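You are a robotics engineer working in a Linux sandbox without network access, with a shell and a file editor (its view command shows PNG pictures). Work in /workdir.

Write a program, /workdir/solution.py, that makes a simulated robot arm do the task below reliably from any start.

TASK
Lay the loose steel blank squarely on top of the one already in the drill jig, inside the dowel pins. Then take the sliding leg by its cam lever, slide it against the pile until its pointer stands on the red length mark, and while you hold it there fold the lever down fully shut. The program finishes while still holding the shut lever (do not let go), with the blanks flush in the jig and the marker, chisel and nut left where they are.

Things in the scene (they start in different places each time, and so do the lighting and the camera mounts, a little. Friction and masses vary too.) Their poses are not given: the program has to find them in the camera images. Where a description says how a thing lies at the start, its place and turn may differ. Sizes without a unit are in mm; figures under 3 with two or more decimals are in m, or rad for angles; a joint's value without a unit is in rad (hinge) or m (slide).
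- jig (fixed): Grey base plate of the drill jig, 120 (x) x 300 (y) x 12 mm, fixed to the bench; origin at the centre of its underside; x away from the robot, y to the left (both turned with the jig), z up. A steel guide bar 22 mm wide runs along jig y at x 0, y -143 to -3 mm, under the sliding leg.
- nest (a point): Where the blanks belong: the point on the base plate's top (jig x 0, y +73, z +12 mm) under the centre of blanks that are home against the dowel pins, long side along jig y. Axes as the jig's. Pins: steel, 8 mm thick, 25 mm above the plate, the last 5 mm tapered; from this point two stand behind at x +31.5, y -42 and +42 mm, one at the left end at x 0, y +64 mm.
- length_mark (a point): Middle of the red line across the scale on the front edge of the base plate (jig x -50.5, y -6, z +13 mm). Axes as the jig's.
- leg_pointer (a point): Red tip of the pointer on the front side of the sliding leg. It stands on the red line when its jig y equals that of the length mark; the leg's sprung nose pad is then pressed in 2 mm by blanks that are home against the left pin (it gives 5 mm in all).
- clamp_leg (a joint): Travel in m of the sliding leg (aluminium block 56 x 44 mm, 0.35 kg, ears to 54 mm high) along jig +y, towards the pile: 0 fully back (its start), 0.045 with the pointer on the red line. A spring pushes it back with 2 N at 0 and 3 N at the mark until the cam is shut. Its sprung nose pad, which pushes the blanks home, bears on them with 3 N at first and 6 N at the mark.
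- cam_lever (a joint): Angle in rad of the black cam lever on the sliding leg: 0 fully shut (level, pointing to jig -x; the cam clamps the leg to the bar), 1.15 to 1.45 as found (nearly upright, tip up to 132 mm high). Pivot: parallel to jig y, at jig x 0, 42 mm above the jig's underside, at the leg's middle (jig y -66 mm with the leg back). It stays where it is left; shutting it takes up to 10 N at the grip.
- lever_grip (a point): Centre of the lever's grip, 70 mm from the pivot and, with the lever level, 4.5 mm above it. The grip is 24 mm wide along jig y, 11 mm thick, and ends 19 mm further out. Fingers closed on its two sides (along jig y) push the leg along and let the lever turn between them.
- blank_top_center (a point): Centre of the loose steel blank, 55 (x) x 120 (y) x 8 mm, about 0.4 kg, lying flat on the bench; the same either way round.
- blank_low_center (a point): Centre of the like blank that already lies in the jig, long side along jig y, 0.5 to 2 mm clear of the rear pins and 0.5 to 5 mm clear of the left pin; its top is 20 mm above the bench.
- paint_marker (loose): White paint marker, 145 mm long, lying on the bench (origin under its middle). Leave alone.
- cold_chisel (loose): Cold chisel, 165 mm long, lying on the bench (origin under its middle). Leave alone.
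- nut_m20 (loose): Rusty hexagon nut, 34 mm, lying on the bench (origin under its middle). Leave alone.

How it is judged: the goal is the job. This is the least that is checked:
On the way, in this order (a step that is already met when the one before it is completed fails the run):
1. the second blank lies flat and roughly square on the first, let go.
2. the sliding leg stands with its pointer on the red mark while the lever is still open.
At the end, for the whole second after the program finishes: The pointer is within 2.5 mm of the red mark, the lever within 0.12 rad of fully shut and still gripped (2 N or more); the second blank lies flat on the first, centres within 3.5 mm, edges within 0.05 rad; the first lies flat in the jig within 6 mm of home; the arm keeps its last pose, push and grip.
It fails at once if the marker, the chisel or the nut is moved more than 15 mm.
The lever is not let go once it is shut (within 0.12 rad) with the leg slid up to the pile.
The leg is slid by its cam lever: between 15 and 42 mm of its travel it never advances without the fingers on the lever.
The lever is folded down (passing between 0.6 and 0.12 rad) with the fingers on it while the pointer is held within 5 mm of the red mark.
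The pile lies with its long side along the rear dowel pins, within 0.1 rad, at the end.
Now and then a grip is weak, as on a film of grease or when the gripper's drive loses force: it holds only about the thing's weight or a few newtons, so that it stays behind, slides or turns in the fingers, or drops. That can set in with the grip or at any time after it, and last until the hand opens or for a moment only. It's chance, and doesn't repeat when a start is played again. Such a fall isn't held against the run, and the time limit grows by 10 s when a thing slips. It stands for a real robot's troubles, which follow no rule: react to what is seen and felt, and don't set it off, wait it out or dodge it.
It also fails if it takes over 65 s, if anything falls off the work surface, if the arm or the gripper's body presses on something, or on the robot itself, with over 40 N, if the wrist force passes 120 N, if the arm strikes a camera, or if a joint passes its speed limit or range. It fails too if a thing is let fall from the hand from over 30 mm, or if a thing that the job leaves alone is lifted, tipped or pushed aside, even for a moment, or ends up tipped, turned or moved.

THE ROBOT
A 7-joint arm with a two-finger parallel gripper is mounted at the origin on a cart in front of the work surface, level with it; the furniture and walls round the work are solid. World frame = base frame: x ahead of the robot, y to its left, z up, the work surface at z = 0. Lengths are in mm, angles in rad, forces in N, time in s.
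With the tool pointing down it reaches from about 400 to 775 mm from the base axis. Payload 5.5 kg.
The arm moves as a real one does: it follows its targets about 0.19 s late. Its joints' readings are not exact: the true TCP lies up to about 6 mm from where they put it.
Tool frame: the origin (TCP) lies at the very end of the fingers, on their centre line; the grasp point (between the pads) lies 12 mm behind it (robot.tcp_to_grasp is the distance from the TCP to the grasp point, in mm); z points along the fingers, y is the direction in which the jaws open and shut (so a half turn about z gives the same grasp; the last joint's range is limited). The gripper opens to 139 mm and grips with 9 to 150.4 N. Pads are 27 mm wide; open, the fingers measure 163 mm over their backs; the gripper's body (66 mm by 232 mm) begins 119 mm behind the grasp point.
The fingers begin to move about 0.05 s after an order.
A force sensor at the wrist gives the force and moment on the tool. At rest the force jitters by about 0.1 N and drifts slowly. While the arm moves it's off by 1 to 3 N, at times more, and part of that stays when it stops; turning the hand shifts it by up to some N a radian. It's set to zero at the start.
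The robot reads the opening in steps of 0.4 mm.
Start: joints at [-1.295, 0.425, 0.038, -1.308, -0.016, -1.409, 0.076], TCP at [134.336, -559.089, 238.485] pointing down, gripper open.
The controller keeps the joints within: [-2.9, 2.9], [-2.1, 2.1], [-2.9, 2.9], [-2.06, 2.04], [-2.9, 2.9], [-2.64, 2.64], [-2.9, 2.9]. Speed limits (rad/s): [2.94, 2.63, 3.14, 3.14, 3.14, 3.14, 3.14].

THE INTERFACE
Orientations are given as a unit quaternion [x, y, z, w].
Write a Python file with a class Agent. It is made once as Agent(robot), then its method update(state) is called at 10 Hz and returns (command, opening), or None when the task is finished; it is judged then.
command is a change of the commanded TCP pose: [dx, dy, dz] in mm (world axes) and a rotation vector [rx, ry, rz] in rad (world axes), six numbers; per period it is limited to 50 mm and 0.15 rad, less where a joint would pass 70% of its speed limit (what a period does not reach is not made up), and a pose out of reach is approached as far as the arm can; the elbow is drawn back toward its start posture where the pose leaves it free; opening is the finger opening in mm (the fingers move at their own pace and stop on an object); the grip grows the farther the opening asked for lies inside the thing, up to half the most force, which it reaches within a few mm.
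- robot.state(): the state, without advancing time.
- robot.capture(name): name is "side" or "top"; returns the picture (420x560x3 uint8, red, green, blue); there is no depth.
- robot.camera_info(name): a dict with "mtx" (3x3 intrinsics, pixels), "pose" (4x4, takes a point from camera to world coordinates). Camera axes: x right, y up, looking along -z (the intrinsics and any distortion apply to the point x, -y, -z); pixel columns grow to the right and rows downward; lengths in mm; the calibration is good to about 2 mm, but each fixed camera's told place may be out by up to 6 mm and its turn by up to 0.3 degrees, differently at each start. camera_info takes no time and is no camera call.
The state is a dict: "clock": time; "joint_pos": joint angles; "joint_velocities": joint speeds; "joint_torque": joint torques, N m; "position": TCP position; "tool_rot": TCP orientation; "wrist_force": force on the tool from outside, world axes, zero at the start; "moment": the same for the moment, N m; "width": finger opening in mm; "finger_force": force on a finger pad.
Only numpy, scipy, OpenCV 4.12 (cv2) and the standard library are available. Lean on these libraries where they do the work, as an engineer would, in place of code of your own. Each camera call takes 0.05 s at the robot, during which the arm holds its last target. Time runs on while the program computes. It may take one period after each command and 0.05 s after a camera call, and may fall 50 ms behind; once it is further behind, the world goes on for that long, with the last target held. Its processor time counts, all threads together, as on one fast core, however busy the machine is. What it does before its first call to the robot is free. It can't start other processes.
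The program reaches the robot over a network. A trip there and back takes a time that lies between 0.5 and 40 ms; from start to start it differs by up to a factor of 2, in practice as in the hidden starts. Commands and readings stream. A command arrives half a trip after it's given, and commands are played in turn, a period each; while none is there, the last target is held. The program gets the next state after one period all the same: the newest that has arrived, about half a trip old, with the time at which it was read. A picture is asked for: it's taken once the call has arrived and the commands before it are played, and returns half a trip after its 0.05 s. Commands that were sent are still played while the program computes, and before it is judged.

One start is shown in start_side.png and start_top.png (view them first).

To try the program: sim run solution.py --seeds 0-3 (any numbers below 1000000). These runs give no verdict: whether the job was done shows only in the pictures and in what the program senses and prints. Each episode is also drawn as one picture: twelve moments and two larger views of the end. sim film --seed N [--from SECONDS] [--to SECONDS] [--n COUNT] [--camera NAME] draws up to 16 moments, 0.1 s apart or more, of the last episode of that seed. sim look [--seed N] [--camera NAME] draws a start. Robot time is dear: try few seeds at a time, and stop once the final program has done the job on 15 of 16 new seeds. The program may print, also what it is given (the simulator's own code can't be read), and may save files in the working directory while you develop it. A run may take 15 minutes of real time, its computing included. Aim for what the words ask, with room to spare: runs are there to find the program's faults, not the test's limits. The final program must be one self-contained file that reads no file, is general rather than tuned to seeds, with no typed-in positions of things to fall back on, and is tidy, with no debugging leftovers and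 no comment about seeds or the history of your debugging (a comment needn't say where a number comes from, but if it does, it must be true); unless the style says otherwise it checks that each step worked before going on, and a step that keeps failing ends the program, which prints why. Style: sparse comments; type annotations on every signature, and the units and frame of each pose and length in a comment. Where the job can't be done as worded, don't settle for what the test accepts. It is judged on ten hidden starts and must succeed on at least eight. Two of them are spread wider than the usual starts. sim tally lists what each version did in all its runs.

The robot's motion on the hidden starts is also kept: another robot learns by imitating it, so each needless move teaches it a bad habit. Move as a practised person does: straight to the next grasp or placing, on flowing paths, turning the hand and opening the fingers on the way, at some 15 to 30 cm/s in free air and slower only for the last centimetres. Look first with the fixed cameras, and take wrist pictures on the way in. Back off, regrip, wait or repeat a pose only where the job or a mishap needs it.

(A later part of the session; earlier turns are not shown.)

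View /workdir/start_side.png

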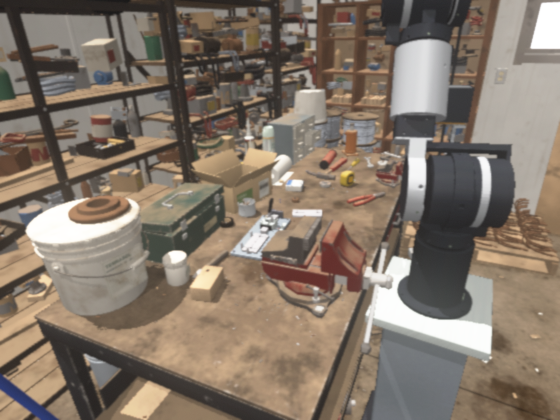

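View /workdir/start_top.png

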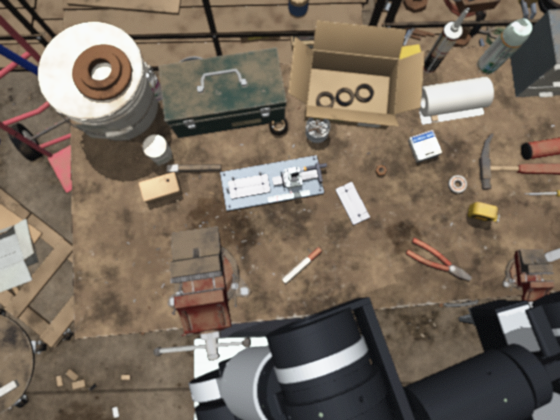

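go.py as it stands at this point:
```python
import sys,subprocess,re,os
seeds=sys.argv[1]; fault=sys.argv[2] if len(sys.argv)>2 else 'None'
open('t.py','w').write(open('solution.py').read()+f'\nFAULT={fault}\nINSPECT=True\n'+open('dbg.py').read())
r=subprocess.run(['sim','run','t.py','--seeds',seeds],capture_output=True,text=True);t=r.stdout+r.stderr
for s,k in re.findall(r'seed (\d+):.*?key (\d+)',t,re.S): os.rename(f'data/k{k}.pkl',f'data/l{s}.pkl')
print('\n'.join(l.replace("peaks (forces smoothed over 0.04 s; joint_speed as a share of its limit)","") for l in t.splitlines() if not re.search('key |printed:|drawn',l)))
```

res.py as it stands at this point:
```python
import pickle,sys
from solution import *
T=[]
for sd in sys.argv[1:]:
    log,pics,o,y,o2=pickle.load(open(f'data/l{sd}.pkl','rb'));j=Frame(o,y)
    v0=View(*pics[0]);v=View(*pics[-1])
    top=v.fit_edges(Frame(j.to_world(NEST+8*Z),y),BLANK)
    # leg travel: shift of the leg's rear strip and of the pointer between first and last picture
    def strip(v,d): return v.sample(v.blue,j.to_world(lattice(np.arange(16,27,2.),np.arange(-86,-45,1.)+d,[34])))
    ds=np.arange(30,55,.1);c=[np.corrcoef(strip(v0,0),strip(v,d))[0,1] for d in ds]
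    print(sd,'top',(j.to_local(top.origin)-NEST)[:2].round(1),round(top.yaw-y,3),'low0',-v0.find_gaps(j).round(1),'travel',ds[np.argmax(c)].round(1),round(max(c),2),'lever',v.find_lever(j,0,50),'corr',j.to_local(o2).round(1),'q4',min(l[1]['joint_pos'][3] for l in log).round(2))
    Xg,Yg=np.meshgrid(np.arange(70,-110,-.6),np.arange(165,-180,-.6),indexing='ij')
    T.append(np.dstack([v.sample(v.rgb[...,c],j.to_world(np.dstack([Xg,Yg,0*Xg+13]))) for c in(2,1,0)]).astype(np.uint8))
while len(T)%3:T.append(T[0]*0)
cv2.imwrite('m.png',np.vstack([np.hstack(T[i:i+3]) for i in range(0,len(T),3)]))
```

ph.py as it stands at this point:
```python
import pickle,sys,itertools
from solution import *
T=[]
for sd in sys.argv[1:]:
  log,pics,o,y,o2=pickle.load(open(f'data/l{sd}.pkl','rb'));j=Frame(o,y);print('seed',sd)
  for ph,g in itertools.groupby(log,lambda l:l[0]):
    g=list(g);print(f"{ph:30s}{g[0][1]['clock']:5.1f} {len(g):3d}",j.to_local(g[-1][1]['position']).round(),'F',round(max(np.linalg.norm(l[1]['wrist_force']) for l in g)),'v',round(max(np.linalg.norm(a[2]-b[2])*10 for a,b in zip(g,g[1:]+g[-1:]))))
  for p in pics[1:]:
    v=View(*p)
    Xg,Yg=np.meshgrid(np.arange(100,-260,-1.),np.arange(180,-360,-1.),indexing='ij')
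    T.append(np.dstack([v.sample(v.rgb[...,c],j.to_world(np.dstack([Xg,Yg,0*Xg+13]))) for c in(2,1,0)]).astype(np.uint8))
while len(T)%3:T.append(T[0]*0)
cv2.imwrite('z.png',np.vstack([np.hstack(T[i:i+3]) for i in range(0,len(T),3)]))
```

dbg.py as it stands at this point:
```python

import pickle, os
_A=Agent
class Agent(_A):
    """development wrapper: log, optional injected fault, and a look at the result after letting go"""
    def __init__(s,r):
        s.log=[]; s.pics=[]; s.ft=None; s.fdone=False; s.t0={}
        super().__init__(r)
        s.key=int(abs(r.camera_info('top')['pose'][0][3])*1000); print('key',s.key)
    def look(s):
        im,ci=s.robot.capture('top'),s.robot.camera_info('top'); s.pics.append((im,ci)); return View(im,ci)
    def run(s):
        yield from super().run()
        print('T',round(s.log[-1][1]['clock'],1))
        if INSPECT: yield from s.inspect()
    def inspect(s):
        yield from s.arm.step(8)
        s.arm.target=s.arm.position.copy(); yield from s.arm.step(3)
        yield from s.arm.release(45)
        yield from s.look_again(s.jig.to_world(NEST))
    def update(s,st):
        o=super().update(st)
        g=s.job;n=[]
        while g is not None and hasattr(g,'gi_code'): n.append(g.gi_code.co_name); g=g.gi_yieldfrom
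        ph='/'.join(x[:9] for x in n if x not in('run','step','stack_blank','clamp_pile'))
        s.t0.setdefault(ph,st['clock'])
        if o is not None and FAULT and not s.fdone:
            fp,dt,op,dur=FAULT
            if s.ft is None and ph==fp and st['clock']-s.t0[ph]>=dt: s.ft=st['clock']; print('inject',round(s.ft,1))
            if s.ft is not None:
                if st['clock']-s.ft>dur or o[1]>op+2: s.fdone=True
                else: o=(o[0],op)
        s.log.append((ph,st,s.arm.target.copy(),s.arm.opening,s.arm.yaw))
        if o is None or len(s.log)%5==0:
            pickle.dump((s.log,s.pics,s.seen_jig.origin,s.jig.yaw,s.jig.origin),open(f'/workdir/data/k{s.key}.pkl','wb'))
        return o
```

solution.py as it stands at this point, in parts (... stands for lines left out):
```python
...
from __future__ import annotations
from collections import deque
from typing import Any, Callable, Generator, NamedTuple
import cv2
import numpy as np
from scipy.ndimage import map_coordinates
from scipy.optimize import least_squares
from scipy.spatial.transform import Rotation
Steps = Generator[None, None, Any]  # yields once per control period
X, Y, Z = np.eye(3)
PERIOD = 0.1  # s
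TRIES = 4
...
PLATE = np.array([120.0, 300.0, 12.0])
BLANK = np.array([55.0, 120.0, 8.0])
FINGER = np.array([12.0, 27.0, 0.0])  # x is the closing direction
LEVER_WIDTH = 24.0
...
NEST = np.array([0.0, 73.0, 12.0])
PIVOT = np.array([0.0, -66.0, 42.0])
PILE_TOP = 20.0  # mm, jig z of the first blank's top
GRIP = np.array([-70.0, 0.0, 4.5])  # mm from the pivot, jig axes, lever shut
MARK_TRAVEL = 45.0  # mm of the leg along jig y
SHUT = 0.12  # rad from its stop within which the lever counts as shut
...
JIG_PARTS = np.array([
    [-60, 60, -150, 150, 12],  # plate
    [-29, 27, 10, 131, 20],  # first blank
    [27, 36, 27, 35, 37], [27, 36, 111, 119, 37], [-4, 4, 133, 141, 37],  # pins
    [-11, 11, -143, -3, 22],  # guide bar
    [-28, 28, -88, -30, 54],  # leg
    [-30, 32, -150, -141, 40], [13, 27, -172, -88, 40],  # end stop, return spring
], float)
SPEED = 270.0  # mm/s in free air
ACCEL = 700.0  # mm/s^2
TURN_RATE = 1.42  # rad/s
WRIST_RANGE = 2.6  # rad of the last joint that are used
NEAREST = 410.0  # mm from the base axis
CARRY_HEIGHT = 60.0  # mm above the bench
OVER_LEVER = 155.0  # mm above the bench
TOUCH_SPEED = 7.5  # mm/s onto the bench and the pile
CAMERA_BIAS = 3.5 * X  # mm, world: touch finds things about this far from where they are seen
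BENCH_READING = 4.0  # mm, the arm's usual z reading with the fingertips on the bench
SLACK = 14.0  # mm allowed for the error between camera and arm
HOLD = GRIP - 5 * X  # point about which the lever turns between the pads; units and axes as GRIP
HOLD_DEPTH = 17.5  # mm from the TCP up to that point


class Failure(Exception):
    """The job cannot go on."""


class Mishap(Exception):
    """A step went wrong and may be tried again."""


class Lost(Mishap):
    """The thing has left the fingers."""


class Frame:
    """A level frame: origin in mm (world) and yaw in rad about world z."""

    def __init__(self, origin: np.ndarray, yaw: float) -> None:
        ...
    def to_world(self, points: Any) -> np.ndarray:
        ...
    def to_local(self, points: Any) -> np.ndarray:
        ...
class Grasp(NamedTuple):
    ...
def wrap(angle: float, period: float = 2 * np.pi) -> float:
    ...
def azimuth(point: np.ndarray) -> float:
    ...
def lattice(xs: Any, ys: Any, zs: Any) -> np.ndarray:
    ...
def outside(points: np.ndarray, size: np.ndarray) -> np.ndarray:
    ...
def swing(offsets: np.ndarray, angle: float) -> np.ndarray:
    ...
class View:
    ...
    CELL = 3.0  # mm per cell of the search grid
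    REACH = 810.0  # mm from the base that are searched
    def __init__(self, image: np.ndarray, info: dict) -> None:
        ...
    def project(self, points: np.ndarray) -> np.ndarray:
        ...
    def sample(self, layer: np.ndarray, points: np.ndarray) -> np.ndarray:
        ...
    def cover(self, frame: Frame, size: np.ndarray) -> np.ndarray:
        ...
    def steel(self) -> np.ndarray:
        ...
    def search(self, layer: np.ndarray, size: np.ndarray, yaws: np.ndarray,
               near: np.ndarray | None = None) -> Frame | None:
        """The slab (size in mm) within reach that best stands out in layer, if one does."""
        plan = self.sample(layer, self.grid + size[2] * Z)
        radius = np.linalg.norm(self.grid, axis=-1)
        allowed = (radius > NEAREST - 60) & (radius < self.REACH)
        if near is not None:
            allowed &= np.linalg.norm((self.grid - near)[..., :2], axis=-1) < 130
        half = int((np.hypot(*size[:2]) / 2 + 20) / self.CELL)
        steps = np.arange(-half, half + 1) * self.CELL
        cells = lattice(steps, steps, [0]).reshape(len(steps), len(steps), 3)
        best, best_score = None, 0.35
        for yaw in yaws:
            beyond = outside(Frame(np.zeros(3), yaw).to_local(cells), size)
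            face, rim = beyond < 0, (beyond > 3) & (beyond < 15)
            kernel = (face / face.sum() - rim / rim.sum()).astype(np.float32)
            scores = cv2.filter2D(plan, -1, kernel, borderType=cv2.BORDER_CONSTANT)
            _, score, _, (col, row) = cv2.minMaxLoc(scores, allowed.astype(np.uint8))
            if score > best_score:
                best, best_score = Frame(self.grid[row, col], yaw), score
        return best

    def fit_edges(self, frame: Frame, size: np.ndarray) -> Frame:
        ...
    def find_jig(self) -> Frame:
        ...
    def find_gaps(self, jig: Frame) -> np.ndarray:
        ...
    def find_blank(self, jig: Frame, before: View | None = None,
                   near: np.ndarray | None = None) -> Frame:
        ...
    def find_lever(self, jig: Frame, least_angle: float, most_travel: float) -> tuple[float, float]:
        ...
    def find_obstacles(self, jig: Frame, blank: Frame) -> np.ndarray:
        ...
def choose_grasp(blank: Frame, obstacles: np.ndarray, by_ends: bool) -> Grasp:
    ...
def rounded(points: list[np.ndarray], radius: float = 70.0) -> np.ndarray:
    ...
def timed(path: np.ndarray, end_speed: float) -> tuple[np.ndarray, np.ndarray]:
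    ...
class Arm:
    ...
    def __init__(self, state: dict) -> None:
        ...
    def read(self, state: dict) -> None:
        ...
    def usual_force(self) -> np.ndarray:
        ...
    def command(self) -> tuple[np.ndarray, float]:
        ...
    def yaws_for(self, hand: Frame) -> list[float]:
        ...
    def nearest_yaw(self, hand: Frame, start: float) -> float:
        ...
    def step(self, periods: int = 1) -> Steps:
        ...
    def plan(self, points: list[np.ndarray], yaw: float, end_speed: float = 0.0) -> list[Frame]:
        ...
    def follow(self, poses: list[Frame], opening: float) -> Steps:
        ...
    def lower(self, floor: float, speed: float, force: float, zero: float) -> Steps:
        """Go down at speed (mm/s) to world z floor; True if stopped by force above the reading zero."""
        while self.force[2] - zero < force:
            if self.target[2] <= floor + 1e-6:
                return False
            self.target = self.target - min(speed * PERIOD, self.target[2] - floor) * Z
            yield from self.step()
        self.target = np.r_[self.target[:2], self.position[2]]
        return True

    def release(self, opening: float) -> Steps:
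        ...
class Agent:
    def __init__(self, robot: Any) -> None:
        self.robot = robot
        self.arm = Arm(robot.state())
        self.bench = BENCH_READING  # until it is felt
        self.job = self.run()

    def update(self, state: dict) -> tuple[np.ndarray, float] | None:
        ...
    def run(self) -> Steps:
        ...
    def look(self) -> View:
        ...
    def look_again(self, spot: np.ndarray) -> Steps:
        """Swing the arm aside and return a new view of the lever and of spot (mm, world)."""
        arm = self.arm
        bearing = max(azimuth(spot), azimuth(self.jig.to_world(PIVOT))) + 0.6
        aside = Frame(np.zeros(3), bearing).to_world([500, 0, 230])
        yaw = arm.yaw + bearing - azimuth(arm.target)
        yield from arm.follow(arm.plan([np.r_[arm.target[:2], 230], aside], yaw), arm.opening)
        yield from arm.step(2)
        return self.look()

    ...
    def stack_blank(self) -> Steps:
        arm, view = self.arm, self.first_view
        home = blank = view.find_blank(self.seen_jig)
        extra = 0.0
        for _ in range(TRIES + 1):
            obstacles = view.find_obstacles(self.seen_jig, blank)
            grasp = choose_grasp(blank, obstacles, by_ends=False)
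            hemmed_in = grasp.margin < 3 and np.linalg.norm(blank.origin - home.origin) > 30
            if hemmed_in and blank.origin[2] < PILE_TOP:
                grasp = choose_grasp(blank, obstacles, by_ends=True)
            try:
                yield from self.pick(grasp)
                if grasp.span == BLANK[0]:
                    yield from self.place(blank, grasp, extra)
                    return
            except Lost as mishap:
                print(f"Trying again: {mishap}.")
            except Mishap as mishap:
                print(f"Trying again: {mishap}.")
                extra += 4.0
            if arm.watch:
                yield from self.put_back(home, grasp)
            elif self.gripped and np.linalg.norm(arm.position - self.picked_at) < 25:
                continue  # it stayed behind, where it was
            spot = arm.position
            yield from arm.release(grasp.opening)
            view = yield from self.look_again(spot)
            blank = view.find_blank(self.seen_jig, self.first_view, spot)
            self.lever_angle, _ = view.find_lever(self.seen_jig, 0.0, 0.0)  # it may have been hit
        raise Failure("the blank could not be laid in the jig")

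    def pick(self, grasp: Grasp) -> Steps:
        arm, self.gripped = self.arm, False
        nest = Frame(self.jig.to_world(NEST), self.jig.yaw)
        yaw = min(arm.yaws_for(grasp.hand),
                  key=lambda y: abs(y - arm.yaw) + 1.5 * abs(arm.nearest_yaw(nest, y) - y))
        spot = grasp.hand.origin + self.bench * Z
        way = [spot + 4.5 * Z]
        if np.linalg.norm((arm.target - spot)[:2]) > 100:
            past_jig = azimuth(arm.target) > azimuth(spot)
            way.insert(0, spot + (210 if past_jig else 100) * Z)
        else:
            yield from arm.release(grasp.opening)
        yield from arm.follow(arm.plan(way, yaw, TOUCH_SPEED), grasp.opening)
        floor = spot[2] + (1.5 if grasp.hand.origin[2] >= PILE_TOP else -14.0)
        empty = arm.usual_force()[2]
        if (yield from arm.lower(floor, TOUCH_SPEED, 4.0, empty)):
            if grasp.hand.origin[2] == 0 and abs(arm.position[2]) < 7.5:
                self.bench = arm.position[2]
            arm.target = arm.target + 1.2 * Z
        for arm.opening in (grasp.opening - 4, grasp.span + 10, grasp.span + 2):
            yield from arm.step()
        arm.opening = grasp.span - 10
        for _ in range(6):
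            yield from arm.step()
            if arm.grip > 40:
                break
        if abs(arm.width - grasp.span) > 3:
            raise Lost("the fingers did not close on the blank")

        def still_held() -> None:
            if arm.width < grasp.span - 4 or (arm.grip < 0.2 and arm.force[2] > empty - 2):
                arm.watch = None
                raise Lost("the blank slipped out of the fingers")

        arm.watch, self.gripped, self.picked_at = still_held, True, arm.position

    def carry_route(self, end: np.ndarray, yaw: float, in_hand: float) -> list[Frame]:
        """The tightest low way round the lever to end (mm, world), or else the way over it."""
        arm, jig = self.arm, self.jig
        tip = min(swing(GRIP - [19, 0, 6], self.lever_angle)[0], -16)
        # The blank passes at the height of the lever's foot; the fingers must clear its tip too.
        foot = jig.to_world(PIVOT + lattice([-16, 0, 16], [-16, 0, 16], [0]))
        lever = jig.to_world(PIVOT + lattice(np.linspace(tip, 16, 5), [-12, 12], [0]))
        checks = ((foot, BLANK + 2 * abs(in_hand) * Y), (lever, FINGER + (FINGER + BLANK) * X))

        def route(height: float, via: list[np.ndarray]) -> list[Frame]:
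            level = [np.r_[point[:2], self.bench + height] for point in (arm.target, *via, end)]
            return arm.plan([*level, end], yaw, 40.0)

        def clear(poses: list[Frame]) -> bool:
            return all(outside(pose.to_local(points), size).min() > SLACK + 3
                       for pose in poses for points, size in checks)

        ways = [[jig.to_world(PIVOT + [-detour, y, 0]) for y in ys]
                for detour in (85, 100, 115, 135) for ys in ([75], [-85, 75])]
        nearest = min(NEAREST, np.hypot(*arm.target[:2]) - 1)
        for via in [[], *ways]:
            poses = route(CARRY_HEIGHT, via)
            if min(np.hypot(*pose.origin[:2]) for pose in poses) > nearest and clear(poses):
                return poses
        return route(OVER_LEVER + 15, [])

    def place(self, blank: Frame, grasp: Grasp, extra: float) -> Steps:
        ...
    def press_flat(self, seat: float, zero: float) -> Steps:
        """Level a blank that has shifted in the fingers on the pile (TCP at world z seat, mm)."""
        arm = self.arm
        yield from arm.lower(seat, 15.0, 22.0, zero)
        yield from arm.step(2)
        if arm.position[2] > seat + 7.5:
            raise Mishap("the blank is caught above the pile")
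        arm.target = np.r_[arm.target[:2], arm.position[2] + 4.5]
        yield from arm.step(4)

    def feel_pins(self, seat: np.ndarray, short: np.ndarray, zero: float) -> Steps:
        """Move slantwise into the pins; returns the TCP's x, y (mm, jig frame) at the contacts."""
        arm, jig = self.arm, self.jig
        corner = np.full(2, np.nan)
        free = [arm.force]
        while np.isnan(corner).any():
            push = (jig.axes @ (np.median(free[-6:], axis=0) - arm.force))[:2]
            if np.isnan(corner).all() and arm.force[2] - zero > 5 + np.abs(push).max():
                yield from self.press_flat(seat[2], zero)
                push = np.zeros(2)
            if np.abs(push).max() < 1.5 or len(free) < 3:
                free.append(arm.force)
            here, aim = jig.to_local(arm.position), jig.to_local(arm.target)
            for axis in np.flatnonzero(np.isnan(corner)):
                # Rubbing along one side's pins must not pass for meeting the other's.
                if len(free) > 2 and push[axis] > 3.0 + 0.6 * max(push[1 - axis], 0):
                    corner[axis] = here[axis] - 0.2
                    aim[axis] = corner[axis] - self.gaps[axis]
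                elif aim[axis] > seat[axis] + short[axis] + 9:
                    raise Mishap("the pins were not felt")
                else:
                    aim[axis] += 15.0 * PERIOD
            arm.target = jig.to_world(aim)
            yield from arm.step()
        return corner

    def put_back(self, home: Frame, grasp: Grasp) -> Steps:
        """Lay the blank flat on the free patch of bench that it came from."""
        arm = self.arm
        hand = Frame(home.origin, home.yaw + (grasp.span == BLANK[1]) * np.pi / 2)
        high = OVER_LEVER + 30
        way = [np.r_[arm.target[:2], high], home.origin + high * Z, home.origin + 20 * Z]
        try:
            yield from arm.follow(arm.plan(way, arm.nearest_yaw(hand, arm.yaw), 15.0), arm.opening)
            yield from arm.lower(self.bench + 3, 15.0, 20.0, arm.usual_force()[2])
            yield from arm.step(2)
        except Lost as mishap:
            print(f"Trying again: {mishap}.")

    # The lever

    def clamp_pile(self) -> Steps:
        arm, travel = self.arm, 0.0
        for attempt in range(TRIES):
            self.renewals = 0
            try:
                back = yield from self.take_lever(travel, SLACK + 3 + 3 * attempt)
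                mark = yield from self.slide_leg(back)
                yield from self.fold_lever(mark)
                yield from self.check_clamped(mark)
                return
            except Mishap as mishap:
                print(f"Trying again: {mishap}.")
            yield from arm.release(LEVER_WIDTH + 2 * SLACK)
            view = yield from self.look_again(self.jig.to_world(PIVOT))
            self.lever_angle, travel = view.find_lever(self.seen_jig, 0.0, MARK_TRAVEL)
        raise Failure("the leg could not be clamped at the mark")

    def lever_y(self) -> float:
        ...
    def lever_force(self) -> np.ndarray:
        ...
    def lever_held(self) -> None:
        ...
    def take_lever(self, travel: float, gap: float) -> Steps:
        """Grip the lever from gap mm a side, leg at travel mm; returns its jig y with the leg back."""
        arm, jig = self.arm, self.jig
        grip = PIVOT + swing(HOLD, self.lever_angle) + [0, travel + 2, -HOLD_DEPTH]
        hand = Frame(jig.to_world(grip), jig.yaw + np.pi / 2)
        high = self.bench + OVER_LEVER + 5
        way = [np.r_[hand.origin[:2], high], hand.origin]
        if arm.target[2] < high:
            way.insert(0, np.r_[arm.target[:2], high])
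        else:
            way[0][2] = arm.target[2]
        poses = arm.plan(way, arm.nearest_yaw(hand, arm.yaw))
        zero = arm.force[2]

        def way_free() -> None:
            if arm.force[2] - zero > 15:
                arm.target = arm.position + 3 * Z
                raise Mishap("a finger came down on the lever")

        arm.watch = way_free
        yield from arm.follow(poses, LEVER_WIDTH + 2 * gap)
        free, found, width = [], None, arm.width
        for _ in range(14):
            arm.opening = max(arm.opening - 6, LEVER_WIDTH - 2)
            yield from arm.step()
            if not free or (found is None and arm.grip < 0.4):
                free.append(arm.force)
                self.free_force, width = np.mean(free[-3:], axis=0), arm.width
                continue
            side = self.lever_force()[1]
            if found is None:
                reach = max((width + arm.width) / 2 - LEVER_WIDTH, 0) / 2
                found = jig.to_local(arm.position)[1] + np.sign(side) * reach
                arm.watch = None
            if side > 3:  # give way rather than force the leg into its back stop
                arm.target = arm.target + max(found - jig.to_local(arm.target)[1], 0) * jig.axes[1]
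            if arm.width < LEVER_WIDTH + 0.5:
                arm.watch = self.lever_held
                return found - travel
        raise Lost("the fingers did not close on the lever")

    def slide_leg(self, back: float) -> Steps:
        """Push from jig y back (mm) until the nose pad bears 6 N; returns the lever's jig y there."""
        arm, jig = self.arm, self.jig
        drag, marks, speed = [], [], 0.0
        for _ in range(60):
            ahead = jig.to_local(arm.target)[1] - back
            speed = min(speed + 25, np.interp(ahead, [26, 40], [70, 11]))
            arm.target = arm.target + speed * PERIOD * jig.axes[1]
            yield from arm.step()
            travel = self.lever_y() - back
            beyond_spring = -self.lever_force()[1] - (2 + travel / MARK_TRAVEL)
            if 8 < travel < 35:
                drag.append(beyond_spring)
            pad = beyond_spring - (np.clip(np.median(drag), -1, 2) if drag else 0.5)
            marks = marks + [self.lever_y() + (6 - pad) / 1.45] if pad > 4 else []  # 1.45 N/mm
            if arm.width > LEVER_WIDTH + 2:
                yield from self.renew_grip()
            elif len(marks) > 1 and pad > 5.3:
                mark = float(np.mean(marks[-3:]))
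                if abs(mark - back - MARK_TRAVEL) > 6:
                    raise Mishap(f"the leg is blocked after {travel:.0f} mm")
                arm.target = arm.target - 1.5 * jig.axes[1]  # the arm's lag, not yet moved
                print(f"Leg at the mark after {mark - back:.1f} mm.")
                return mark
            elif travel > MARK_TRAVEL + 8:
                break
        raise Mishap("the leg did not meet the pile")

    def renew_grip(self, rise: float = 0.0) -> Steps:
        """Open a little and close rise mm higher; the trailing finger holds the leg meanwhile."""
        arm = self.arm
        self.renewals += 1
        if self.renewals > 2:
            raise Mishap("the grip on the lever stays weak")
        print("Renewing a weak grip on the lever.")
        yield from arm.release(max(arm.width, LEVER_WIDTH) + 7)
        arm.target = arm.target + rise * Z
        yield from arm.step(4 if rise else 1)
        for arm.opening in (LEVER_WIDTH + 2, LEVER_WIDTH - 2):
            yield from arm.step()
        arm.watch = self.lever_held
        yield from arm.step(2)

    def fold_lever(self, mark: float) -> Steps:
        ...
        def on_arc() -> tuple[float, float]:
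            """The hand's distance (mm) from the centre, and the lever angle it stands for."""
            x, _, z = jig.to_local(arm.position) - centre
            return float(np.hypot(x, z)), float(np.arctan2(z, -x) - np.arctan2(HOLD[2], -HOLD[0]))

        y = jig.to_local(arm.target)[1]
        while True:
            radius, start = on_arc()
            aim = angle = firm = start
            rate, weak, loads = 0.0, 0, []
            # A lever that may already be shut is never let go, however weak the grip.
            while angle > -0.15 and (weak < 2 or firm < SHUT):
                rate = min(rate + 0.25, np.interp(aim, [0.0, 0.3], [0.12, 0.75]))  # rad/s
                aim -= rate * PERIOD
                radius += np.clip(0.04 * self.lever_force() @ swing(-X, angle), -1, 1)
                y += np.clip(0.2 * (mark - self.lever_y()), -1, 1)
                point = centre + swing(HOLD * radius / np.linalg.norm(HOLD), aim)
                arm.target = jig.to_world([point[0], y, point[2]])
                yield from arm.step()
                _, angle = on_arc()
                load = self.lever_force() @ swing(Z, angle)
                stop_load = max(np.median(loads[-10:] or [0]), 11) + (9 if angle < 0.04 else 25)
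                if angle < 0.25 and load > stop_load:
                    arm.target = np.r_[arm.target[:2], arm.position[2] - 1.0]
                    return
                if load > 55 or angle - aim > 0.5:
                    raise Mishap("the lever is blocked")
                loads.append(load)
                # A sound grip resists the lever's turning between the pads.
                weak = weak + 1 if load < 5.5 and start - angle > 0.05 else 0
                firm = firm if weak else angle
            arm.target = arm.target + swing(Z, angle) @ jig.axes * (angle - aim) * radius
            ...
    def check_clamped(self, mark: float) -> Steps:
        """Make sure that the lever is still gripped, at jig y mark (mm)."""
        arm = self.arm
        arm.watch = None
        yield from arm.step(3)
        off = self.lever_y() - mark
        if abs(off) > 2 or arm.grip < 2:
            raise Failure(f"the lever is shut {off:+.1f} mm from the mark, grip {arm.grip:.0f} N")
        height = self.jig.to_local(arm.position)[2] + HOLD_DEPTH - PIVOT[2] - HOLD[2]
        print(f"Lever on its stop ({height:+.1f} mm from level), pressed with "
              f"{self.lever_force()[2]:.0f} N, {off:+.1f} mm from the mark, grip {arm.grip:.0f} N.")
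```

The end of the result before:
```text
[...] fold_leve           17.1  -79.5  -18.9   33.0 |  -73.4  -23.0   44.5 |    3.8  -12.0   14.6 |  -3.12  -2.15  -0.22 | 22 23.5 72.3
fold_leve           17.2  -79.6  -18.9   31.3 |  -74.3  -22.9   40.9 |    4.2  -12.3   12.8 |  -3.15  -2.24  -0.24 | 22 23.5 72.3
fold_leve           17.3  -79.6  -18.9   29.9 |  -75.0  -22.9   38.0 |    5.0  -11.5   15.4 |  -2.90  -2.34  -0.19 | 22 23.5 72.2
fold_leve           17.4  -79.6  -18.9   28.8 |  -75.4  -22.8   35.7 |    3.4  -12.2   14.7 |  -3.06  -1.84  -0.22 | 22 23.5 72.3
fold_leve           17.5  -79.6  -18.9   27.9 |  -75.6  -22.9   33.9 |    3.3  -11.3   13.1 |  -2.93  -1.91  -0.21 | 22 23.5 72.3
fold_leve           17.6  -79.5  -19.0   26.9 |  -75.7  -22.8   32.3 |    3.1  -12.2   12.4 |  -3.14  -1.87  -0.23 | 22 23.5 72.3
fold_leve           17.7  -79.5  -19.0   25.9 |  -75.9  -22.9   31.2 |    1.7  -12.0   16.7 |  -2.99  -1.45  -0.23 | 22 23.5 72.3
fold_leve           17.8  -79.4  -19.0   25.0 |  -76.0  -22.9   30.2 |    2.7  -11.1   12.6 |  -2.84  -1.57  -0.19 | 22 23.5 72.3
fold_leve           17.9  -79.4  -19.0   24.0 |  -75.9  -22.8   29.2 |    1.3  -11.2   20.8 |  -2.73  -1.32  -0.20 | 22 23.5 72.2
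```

```bash
cd /workdir; python3 - <<'E'
s=open('solution.py').read()
def R(a,b):
    global s
    assert s.count(a)==1,(a,s.count(a)); s=s.replace(a,b)
def B(a,z,b):
    global s
    i=s.index(a);k=s.index(z,i);s=s[:i]+b+s[k:]
R("HOLD = GRIP - 5 * X  # point about which the lever turns between the pads; units and axes as GRIP","HOLD = GRIP - 6.5 * X  # where the lever turns between the pads; units and axes as GRIP")
R("HOLD_DEPTH = 17.5","HOLD_DEPTH = 19.0")
R('"""The thing has left the fingers."""','"""The fingers have no proper hold of the thing."""')
R("""        self.job = self.run()
""","""        self.picked_at: np.ndarray | None = None  # TCP as it closed on the blank: mm, world
        self.free_force = np.zeros(3)  # wrist reading just before the lever is touched: N, world
        self.renewals = 0
        self.job = self.run()
""")
R("""            except Lost as mishap:
                print(f"Trying again: {mishap}.")
            except Mishap as mishap:
                print(f"Trying again: {mishap}.")
                extra += 4.0
""","""            except Mishap as mishap:
                print(f"Mishap: {mishap}.")
                extra += 0.0 if isinstance(mishap, Lost) else 4.0
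""")
s=s.replace("Trying again: ","Mishap: ")
R("""            elif self.gripped and np.linalg.norm(arm.position - self.picked_at) < 25:
                continue  # it stayed behind, where it was
""","""            elif self.stayed_behind():
                continue
""")
R("""    def pick(self, grasp: Grasp) -> Steps:
        arm, self.gripped = self.arm, False
""","""    def stayed_behind(self) -> bool:
        if self.picked_at is None:
            return False
        return bool((np.abs(self.arm.position - self.picked_at) < [5, 5, 35]).all())

    def pick(self, grasp: Grasp) -> Steps:
        arm, self.picked_at = self.arm, None
""")
R("""on the blank")

""","""on the blank")
        self.picked_at = arm.position
        if arm.grip < 15:
            raise Lost("the grip on the blank is weak")

""")
R("arm.watch, self.gripped, self.picked_at = still_held, True, arm.position","arm.watch = still_held")
R("""                    raise Mishap("the pins were not felt")""","""                    arm.watch = None
                    yield from arm.lower(seat[2], TOUCH_SPEED, 6.0, zero)
                    raise Mishap("the pins were not felt")""")
R("""        yield from arm.release(max(arm.width, LEVER_WIDTH) + 7)
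""","""        yield from arm.release(min(max(arm.width, LEVER_WIDTH) + 7, 135))
""")
R("""        for arm.opening in (LEVER_WIDTH + 2, LEVER_WIDTH - 2):
            yield from arm.step()
""","""        while arm.opening > LEVER_WIDTH - 2:
            arm.opening = max(arm.opening - 6, LEVER_WIDTH - 2)
            yield from arm.step()
""")
B("            rate, weak, loads","                aim -= rate","""            rate, weak, loads, keep_hold = 0.0, 0, [], False
            while angle > -0.13 and (weak < 2 or keep_hold):
                rate = min(rate + 0.25, np.interp(aim, [0.02, 0.32], [0.12, 0.75]))  # rad/s
""")
R("angle < 0.04 else","angle < 0.06 else")
B("            arm.target = arm.target + swing(Z, angle)","            yield from arm.step(2)\n            yield from self.renew",'''                keep_hold |= weak >= 2 and firm < SHUT  # a shut lever must not be let go
            if keep_hold:
                raise Failure("the grip slipped with the lever all but shut; its stop was not felt")
            arm.target = arm.target + swing(Z, angle) @ jig.axes * (angle - aim) * radius
''')
R("""        height = self.jig.to_local(arm.position)[2] + HOLD_DEPTH - PIVOT[2] - HOLD[2]
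""","""        height = self.jig.to_local(arm.position)[2] + HOLD_DEPTH - PIVOT[2] - HOLD[2]  # mm
""")
R('''def pick(self, grasp: Grasp) -> Steps:
''','''def pick(self, grasp: Grasp) -> Steps:
        """Feel for the bench beside the thin blank and close just above it; points in mm, world."""
''')
R('"""The slab (size in mm) within reach that best stands out in layer, if one does."""','"""The slab (size in mm) that best stands out in layer, within reach and round near."""')
R("The tightest low way round the lever to end (mm, world), or else the way over it.\"\"\"","The tightest low way round the lever to end (mm, world), or else the way over it.\n\n        in_hand is how far (mm) along the blank from its centre the fingers hold it.\n        \"\"\"")
R("Move slantwise into the pins; returns the TCP's x, y (mm, jig frame) at the contacts.\"\"\"","Move slantwise into the pins; returns the TCP's x and y at the contacts.\n\n        The TCP starts short of seat; all in mm, jig frame. zero is the free upward force (N).\n        \"\"\"")
open('solution.py','w').write(s)
s=open('dbg.py').read()
R("    def inspect(s)","""    def lever_held(s):
        if FAULT and FAULT[2]==21 and s.ft is not None and not s.fdone:
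            s.fdone=True; raise Lost('injected loss')
        super().lever_held()
    def inspect(s)""")
open('dbg.py','w').write(s)
E
awk 'length>100{print FILENAME": "FNR}' solution.py
python3 go.py 13 "('fold_leve',1.0,21,9)"; python3 go.py 14 "('fold_leve',1.6,24.3,9)";python3 go.py 15 "('place/follow',2.1,57,0.3)"; python3 res.py 13 14 15; python3 ph.py 13 15
```

View /workdir/z.png

```text
solution.py: 360
solution.py: 642
solution.py: 683
seed 13: ran (31.19 s, 0.36 s of it while the program computed)
  : {'wrist_N': 34.81, 'joint_speed': 0.53}
    Blank laid +0.1, -0.4 mm from the first.
    Leg at the mark after 46.2 mm.
    inject 15.1
    Mishap: injected loss.
    Leg at the mark after 48.7 mm.
    Lever on its stop (-0.4 mm from level), pressed with 22 N, -0.1 mm from the mark, grip 70 N.
    T 25.4
1 run
seed 14: ran (23.85 s, 0.29 s of it while the program computed)
  : {'wrist_N': 30.36, 'joint_speed': 0.51}
    Blank laid +0.3, -0.6 mm from the first.
    Leg at the mark after 46.4 mm.
    inject 15.2
    Renewing a weak grip on the lever.
    Lever on its stop (+1.7 mm from level), pressed with 25 N, -0.3 mm from the mark, grip 72 N.
    T 18.0
1 run
seed 15: ran (22.64 s, 0.28 s of it while the program computed)
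  : {'wrist_N': 38.48, 'joint_speed': 0.51}
    Blank laid +0.1, -0.4 mm from the first.
    Leg at the mark after 46.7 mm.
    Lever on its stop (-1.3 mm from level), pressed with 28 N, -0.6 mm from the mark, grip 68 N.
    T 16.8
1 run
13 top [-0.7  0.3] 0.005 low0 [-0.8 -4.1] travel 43.0 0.46 lever (0.01, 45.0) corr [-3.7 -0.   3.7] q4 -1.75
14 top [ 0.1 -1.1] 0.002 low0 [-0.8 -0.8] travel 37.6 0.57 lever (0.15, 40.5) corr [ 2.1 -0.   4.6] q4 -1.7
15 top [-0.9  0.5] 0.001 low0 [-0.9 -1.3] travel 45.7 0.9 lever (0.1, 48.0) corr [ 1.1 -0.   3.9] q4 -1.63
seed 13
pick/follow                     0.0  26 [ -47. -349.   42.] F 2 v 262
pick/lower                      3.0   8 [ -47. -350.    5.] F 1 v 8
pick                            3.8   5 [ -46. -350.    4.] F 12 v 0
place/follow                    4.2  25 [-29.  51.  63.] F 5 v 260
place/lower                     6.8   4 [-14.  62.  41.] F 4 v 40
place/feel_pins                 7.2  13 [-4. 76. 29.] F 11 v 92
place/lower                     8.4  11 [-5. 71. 24.] F 10 v 8
place/release                   9.6   2 [-4. 71. 24.] F 19 v 0
take_leve/follow                9.8  19 [-15. -62. 132.] F 2 v 245
take_leve                      11.7   7 [-16. -65. 103.] F 4 v 0
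slide_leg                      12.3  17 [-16. -23. 103.] F 22 v 70
fold_leve                      14.1  11 [-50. -22.  90.] F 21 v 61
release                        15.2   3 [-65. -19.  78.] F 20 v 0
look_agai/follow               15.4  21 [-118.  223.  231.] F 6 v 268
look_agai                      17.6   2 [-124.  250.  231.] F 1 v 0
take_leve/follow               17.8  23 [-54. -63. 117.] F 3 v 261
take_leve                      20.2   8 [-54. -63.  84.] F 5 v 0
slide_leg                      21.0  19 [-54. -22.  84.] F 13 v 70
fold_leve                      22.9  23 [-79. -22.  32.] F 26 v 59
check_cla                      25.2   3 [-79. -22.  30.] F 35 v 0
inspect                        25.5  11 [-79. -22.  32.] F 25 v 42
inspect/release                26.6   3 [-79. -21.  32.] F 7 v 0
inspect/look_agai/follow       26.9  27 [-168.  326.  231.] F 3 v 266
inspect/look_agai              29.6   2 [-176.  353.  231.] F 1 v 0
                               29.8   1 [-176.  357.  230.] F 1 v 0
seed 15
pick/follow                     0.0  24 [-172. -183.   43.] F 2 v 261
pick/lower                      2.8   9 [-173. -183.    4.] F 1 v 8
pick                            3.6   5 [-173. -183.    4.] F 25 v 0
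place/follow                    4.2  19 [-28.  52.  62.] F 5 v 256
place/lower                     6.0   4 [-14.  61.  40.] F 4 v 40
place/feel_pins                 6.5  14 [ 1. 75. 30.] F 9 v 54
place/lower                     7.8  10 [ 0. 74. 25.] F 9 v 8
place/release                   8.8   2 [ 0. 74. 24.] F 19 v 0
take_leve/follow                9.1  19 [-17. -62. 131.] F 2 v 247
take_leve                      10.9   7 [-18. -65. 102.] F 4 v 0
slide_leg                      11.7  19 [-18. -25. 102.] F 23 v 70
fold_leve                      13.6  30 [-77. -24.  31.] F 24 v 60
check_cla                      16.6   3 [-77. -25.  30.] F 39 v 0
inspect                        16.9  11 [-77. -25.  32.] F 30 v 60
inspect/release                17.9   3 [-76. -24.  31.] F 7 v 0
inspect/look_agai/follow       18.2  28 [-86. 370. 232.] F 2 v 269
inspect/look_agai              21.1   2 [-87. 398. 231.] F 2 v 0
                               21.2   1 [-87. 402. 230.] F 1 v 0
```

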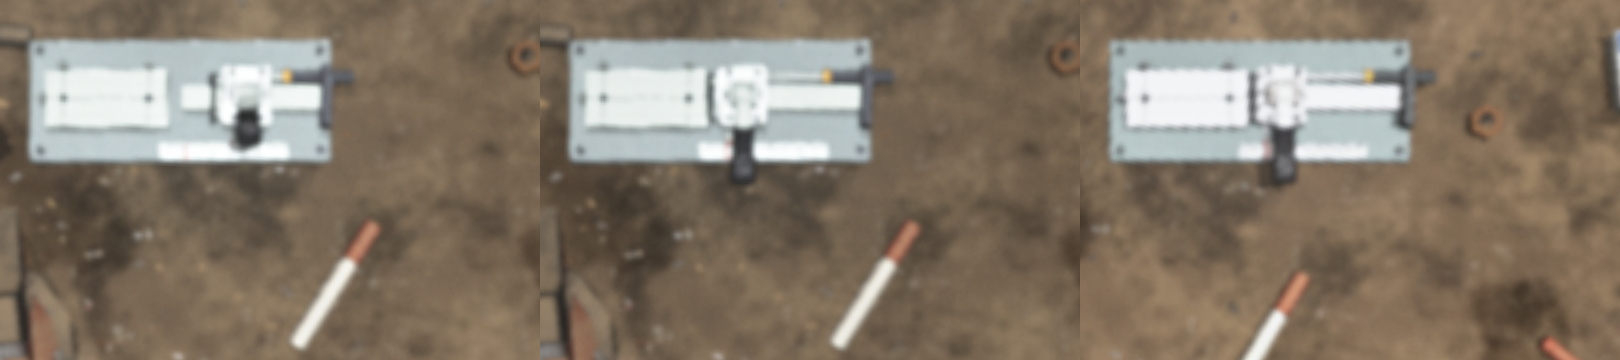

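```bash
cd /workdir; python3 - <<'E'
s=open('solution.py').read()
def R(a,b):
    global s
    assert s.count(a)==1,(a,s.count(a)); s=s.replace(a,b)
R("0.0, MARK_TRAVEL)\n","0.0, MARK_TRAVEL)\n            travel = travel if travel > 5 else 0.0  # the spring takes a free leg right back\n")
R("Go down at speed (mm/s) to world z floor; True if stopped by force above the reading zero.","Go down at speed (mm/s) to world z floor (mm); True if force (N) over zero stops it.")
R("Grip the lever from gap mm a side, leg at travel mm; returns its jig y with the leg back.\"\"\"","Close on the lever from gap mm a side, with the leg at travel mm.\n\n        Returns the jig y (mm) that the lever has with the leg fully back, as felt.\n        \"\"\"")
R("Push from jig y back (mm) until the nose pad bears 6 N; returns the lever's jig y there.","Push from jig y back (mm) until the nose pad bears 6 N; returns that jig y (mm).")
open('solution.py','w').write(s)
E
python3 go.py 15 "('place/follow',1.55,57,0.3)"; python3 go.py 13 "('place/follow',2.25,57,0.3)"; python3 res.py 15 13; python3 ph.py 15 13
```

View /workdir/z.png

```text
seed 15: ran (43.13 s, 0.62 s of it while the program computed)
  : {'wrist_N': 35.77, 'joint_speed': 0.41}
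    inject 5.8
    Mishap: the blank slipped out of the fingers.
    Blank laid +0.1, -0.4 mm from the first.
    Leg at the mark after 46.4 mm.
    Lever on its stop (-1.4 mm from level), pressed with 20 N, -0.0 mm from the mark, grip 68 N.
    T 37.2
1 run
seed 13: stopped at 12.27 s: the force at the wrist passed 120 N (12.27 s, 0.47 s of it while the program computed)
  : {'wrist_N': 124.22, 'joint_speed': 0.4}
    inject 6.6
    Mishap: the blank slipped out of the fingers.
1 run
15 top [-0.9  0.7] 0.003 low0 [-0.9 -1.3] travel 46.3 0.91 lever (0.13, 49.5) corr [ 1.3 -0.   4. ] q4 -1.79
13 top [-2.6 -4.7] 0.002 low0 [-0.8 -4.1] travel 45.2 0.4 lever (1.35, 0.0) corr [0. 0. 0.] q4 -1.82
seed 15
pick/follow                     0.0  24 [-172. -183.   43.] F 2 v 261
pick/lower                      2.8   9 [-173. -183.    4.] F 1 v 8
pick                            3.7   5 [-173. -183.    4.] F 24 v 0
place/follow                    4.2  17 [-59.  25.  67.] F 5 v 256
release                         5.9   3 [-21.  58.  57.] F 2 v 0
look_agai/follow                6.2  23 [-72. 333. 231.] F 2 v 266
look_agai                       8.5   2 [-77. 360. 231.] F 2 v 0
pick/follow                     8.7  24 [-95.  52.  46.] F 3 v 270
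pick/lower                     11.3   9 [-96.  53.   4.] F 1 v 8
pick                           12.2   5 [-95.  52.   4.] F 21 v 0
put_back/follow                12.7  28 [-172. -183.   58.] F 5 v 264
put_back/lower                 15.5  10 [-173. -183.   10.] F 5 v 15
put_back                       16.5   2 [-173. -183.    7.] F 4 v 0
release                        16.7   2 [-173. -183.    7.] F 3 v 0
look_agai/follow               16.9  32 [-78. 273. 232.] F 2 v 266
look_agai                      20.1   2 [-73. 300. 231.] F 1 v 0
pick/follow                    20.3  31 [-173. -179.   45.] F 3 v 266
pick/lower                     23.6   8 [-172. -178.    5.] F 1 v 8
pick                           24.4   5 [-172. -178.    4.] F 16 v 0
place/follow                   24.9  18 [-30.  51.  63.] F 5 v 268
place/lower                    26.7   4 [-14.  61.  40.] F 4 v 40
place/feel_pins                27.1  14 [ 1. 75. 30.] F 10 v 53
place/lower                    28.5  10 [ 0. 74. 25.] F 10 v 8
place/release                  29.5   2 [ 0. 74. 24.] F 22 v 0
take_leve/follow               29.7  19 [-16. -62. 130.] F 3 v 246
take_leve                      31.6   7 [-18. -65. 102.] F 3 v 0
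slide_leg                      32.3  16 [-18. -25. 102.] F 10 v 70
fold_leve                      33.9  31 [-76. -24.  31.] F 21 v 60
check_cla                      37.0   3 [-76. -24.  29.] F 36 v 0
inspect                        37.3  11 [-76. -24.  31.] F 23 v 39
inspect/release                38.4   3 [-76. -23.  31.] F 4 v 0
inspect/look_agai/follow       38.7  28 [-86. 370. 232.] F 2 v 269
inspect/look_agai              41.5   2 [-87. 398. 231.] F 2 v 0
                               41.7   1 [-87. 402. 230.] F 1 v 0
seed 13
pick/follow                     0.0  26 [ -47. -349.   42.] F 2 v 262
pick/lower                      3.0   8 [ -47. -350.    5.] F 1 v 8
pick                            3.8   5 [ -46. -350.    4.] F 11 v 0
place/follow                    4.3  24 [-42.  39.  67.] F 5 v 260
release                         6.7   3 [-18.  61.  52.] F 2 v 0
look_agai/follow                7.0  24 [-151.  313.  231.] F 2 v 262
look_agai                       9.4   2 [-164.  337.  231.] F 2 v 0
pick/follow                     9.6  23 [-102.   55.   68.] F 2 v 261
```

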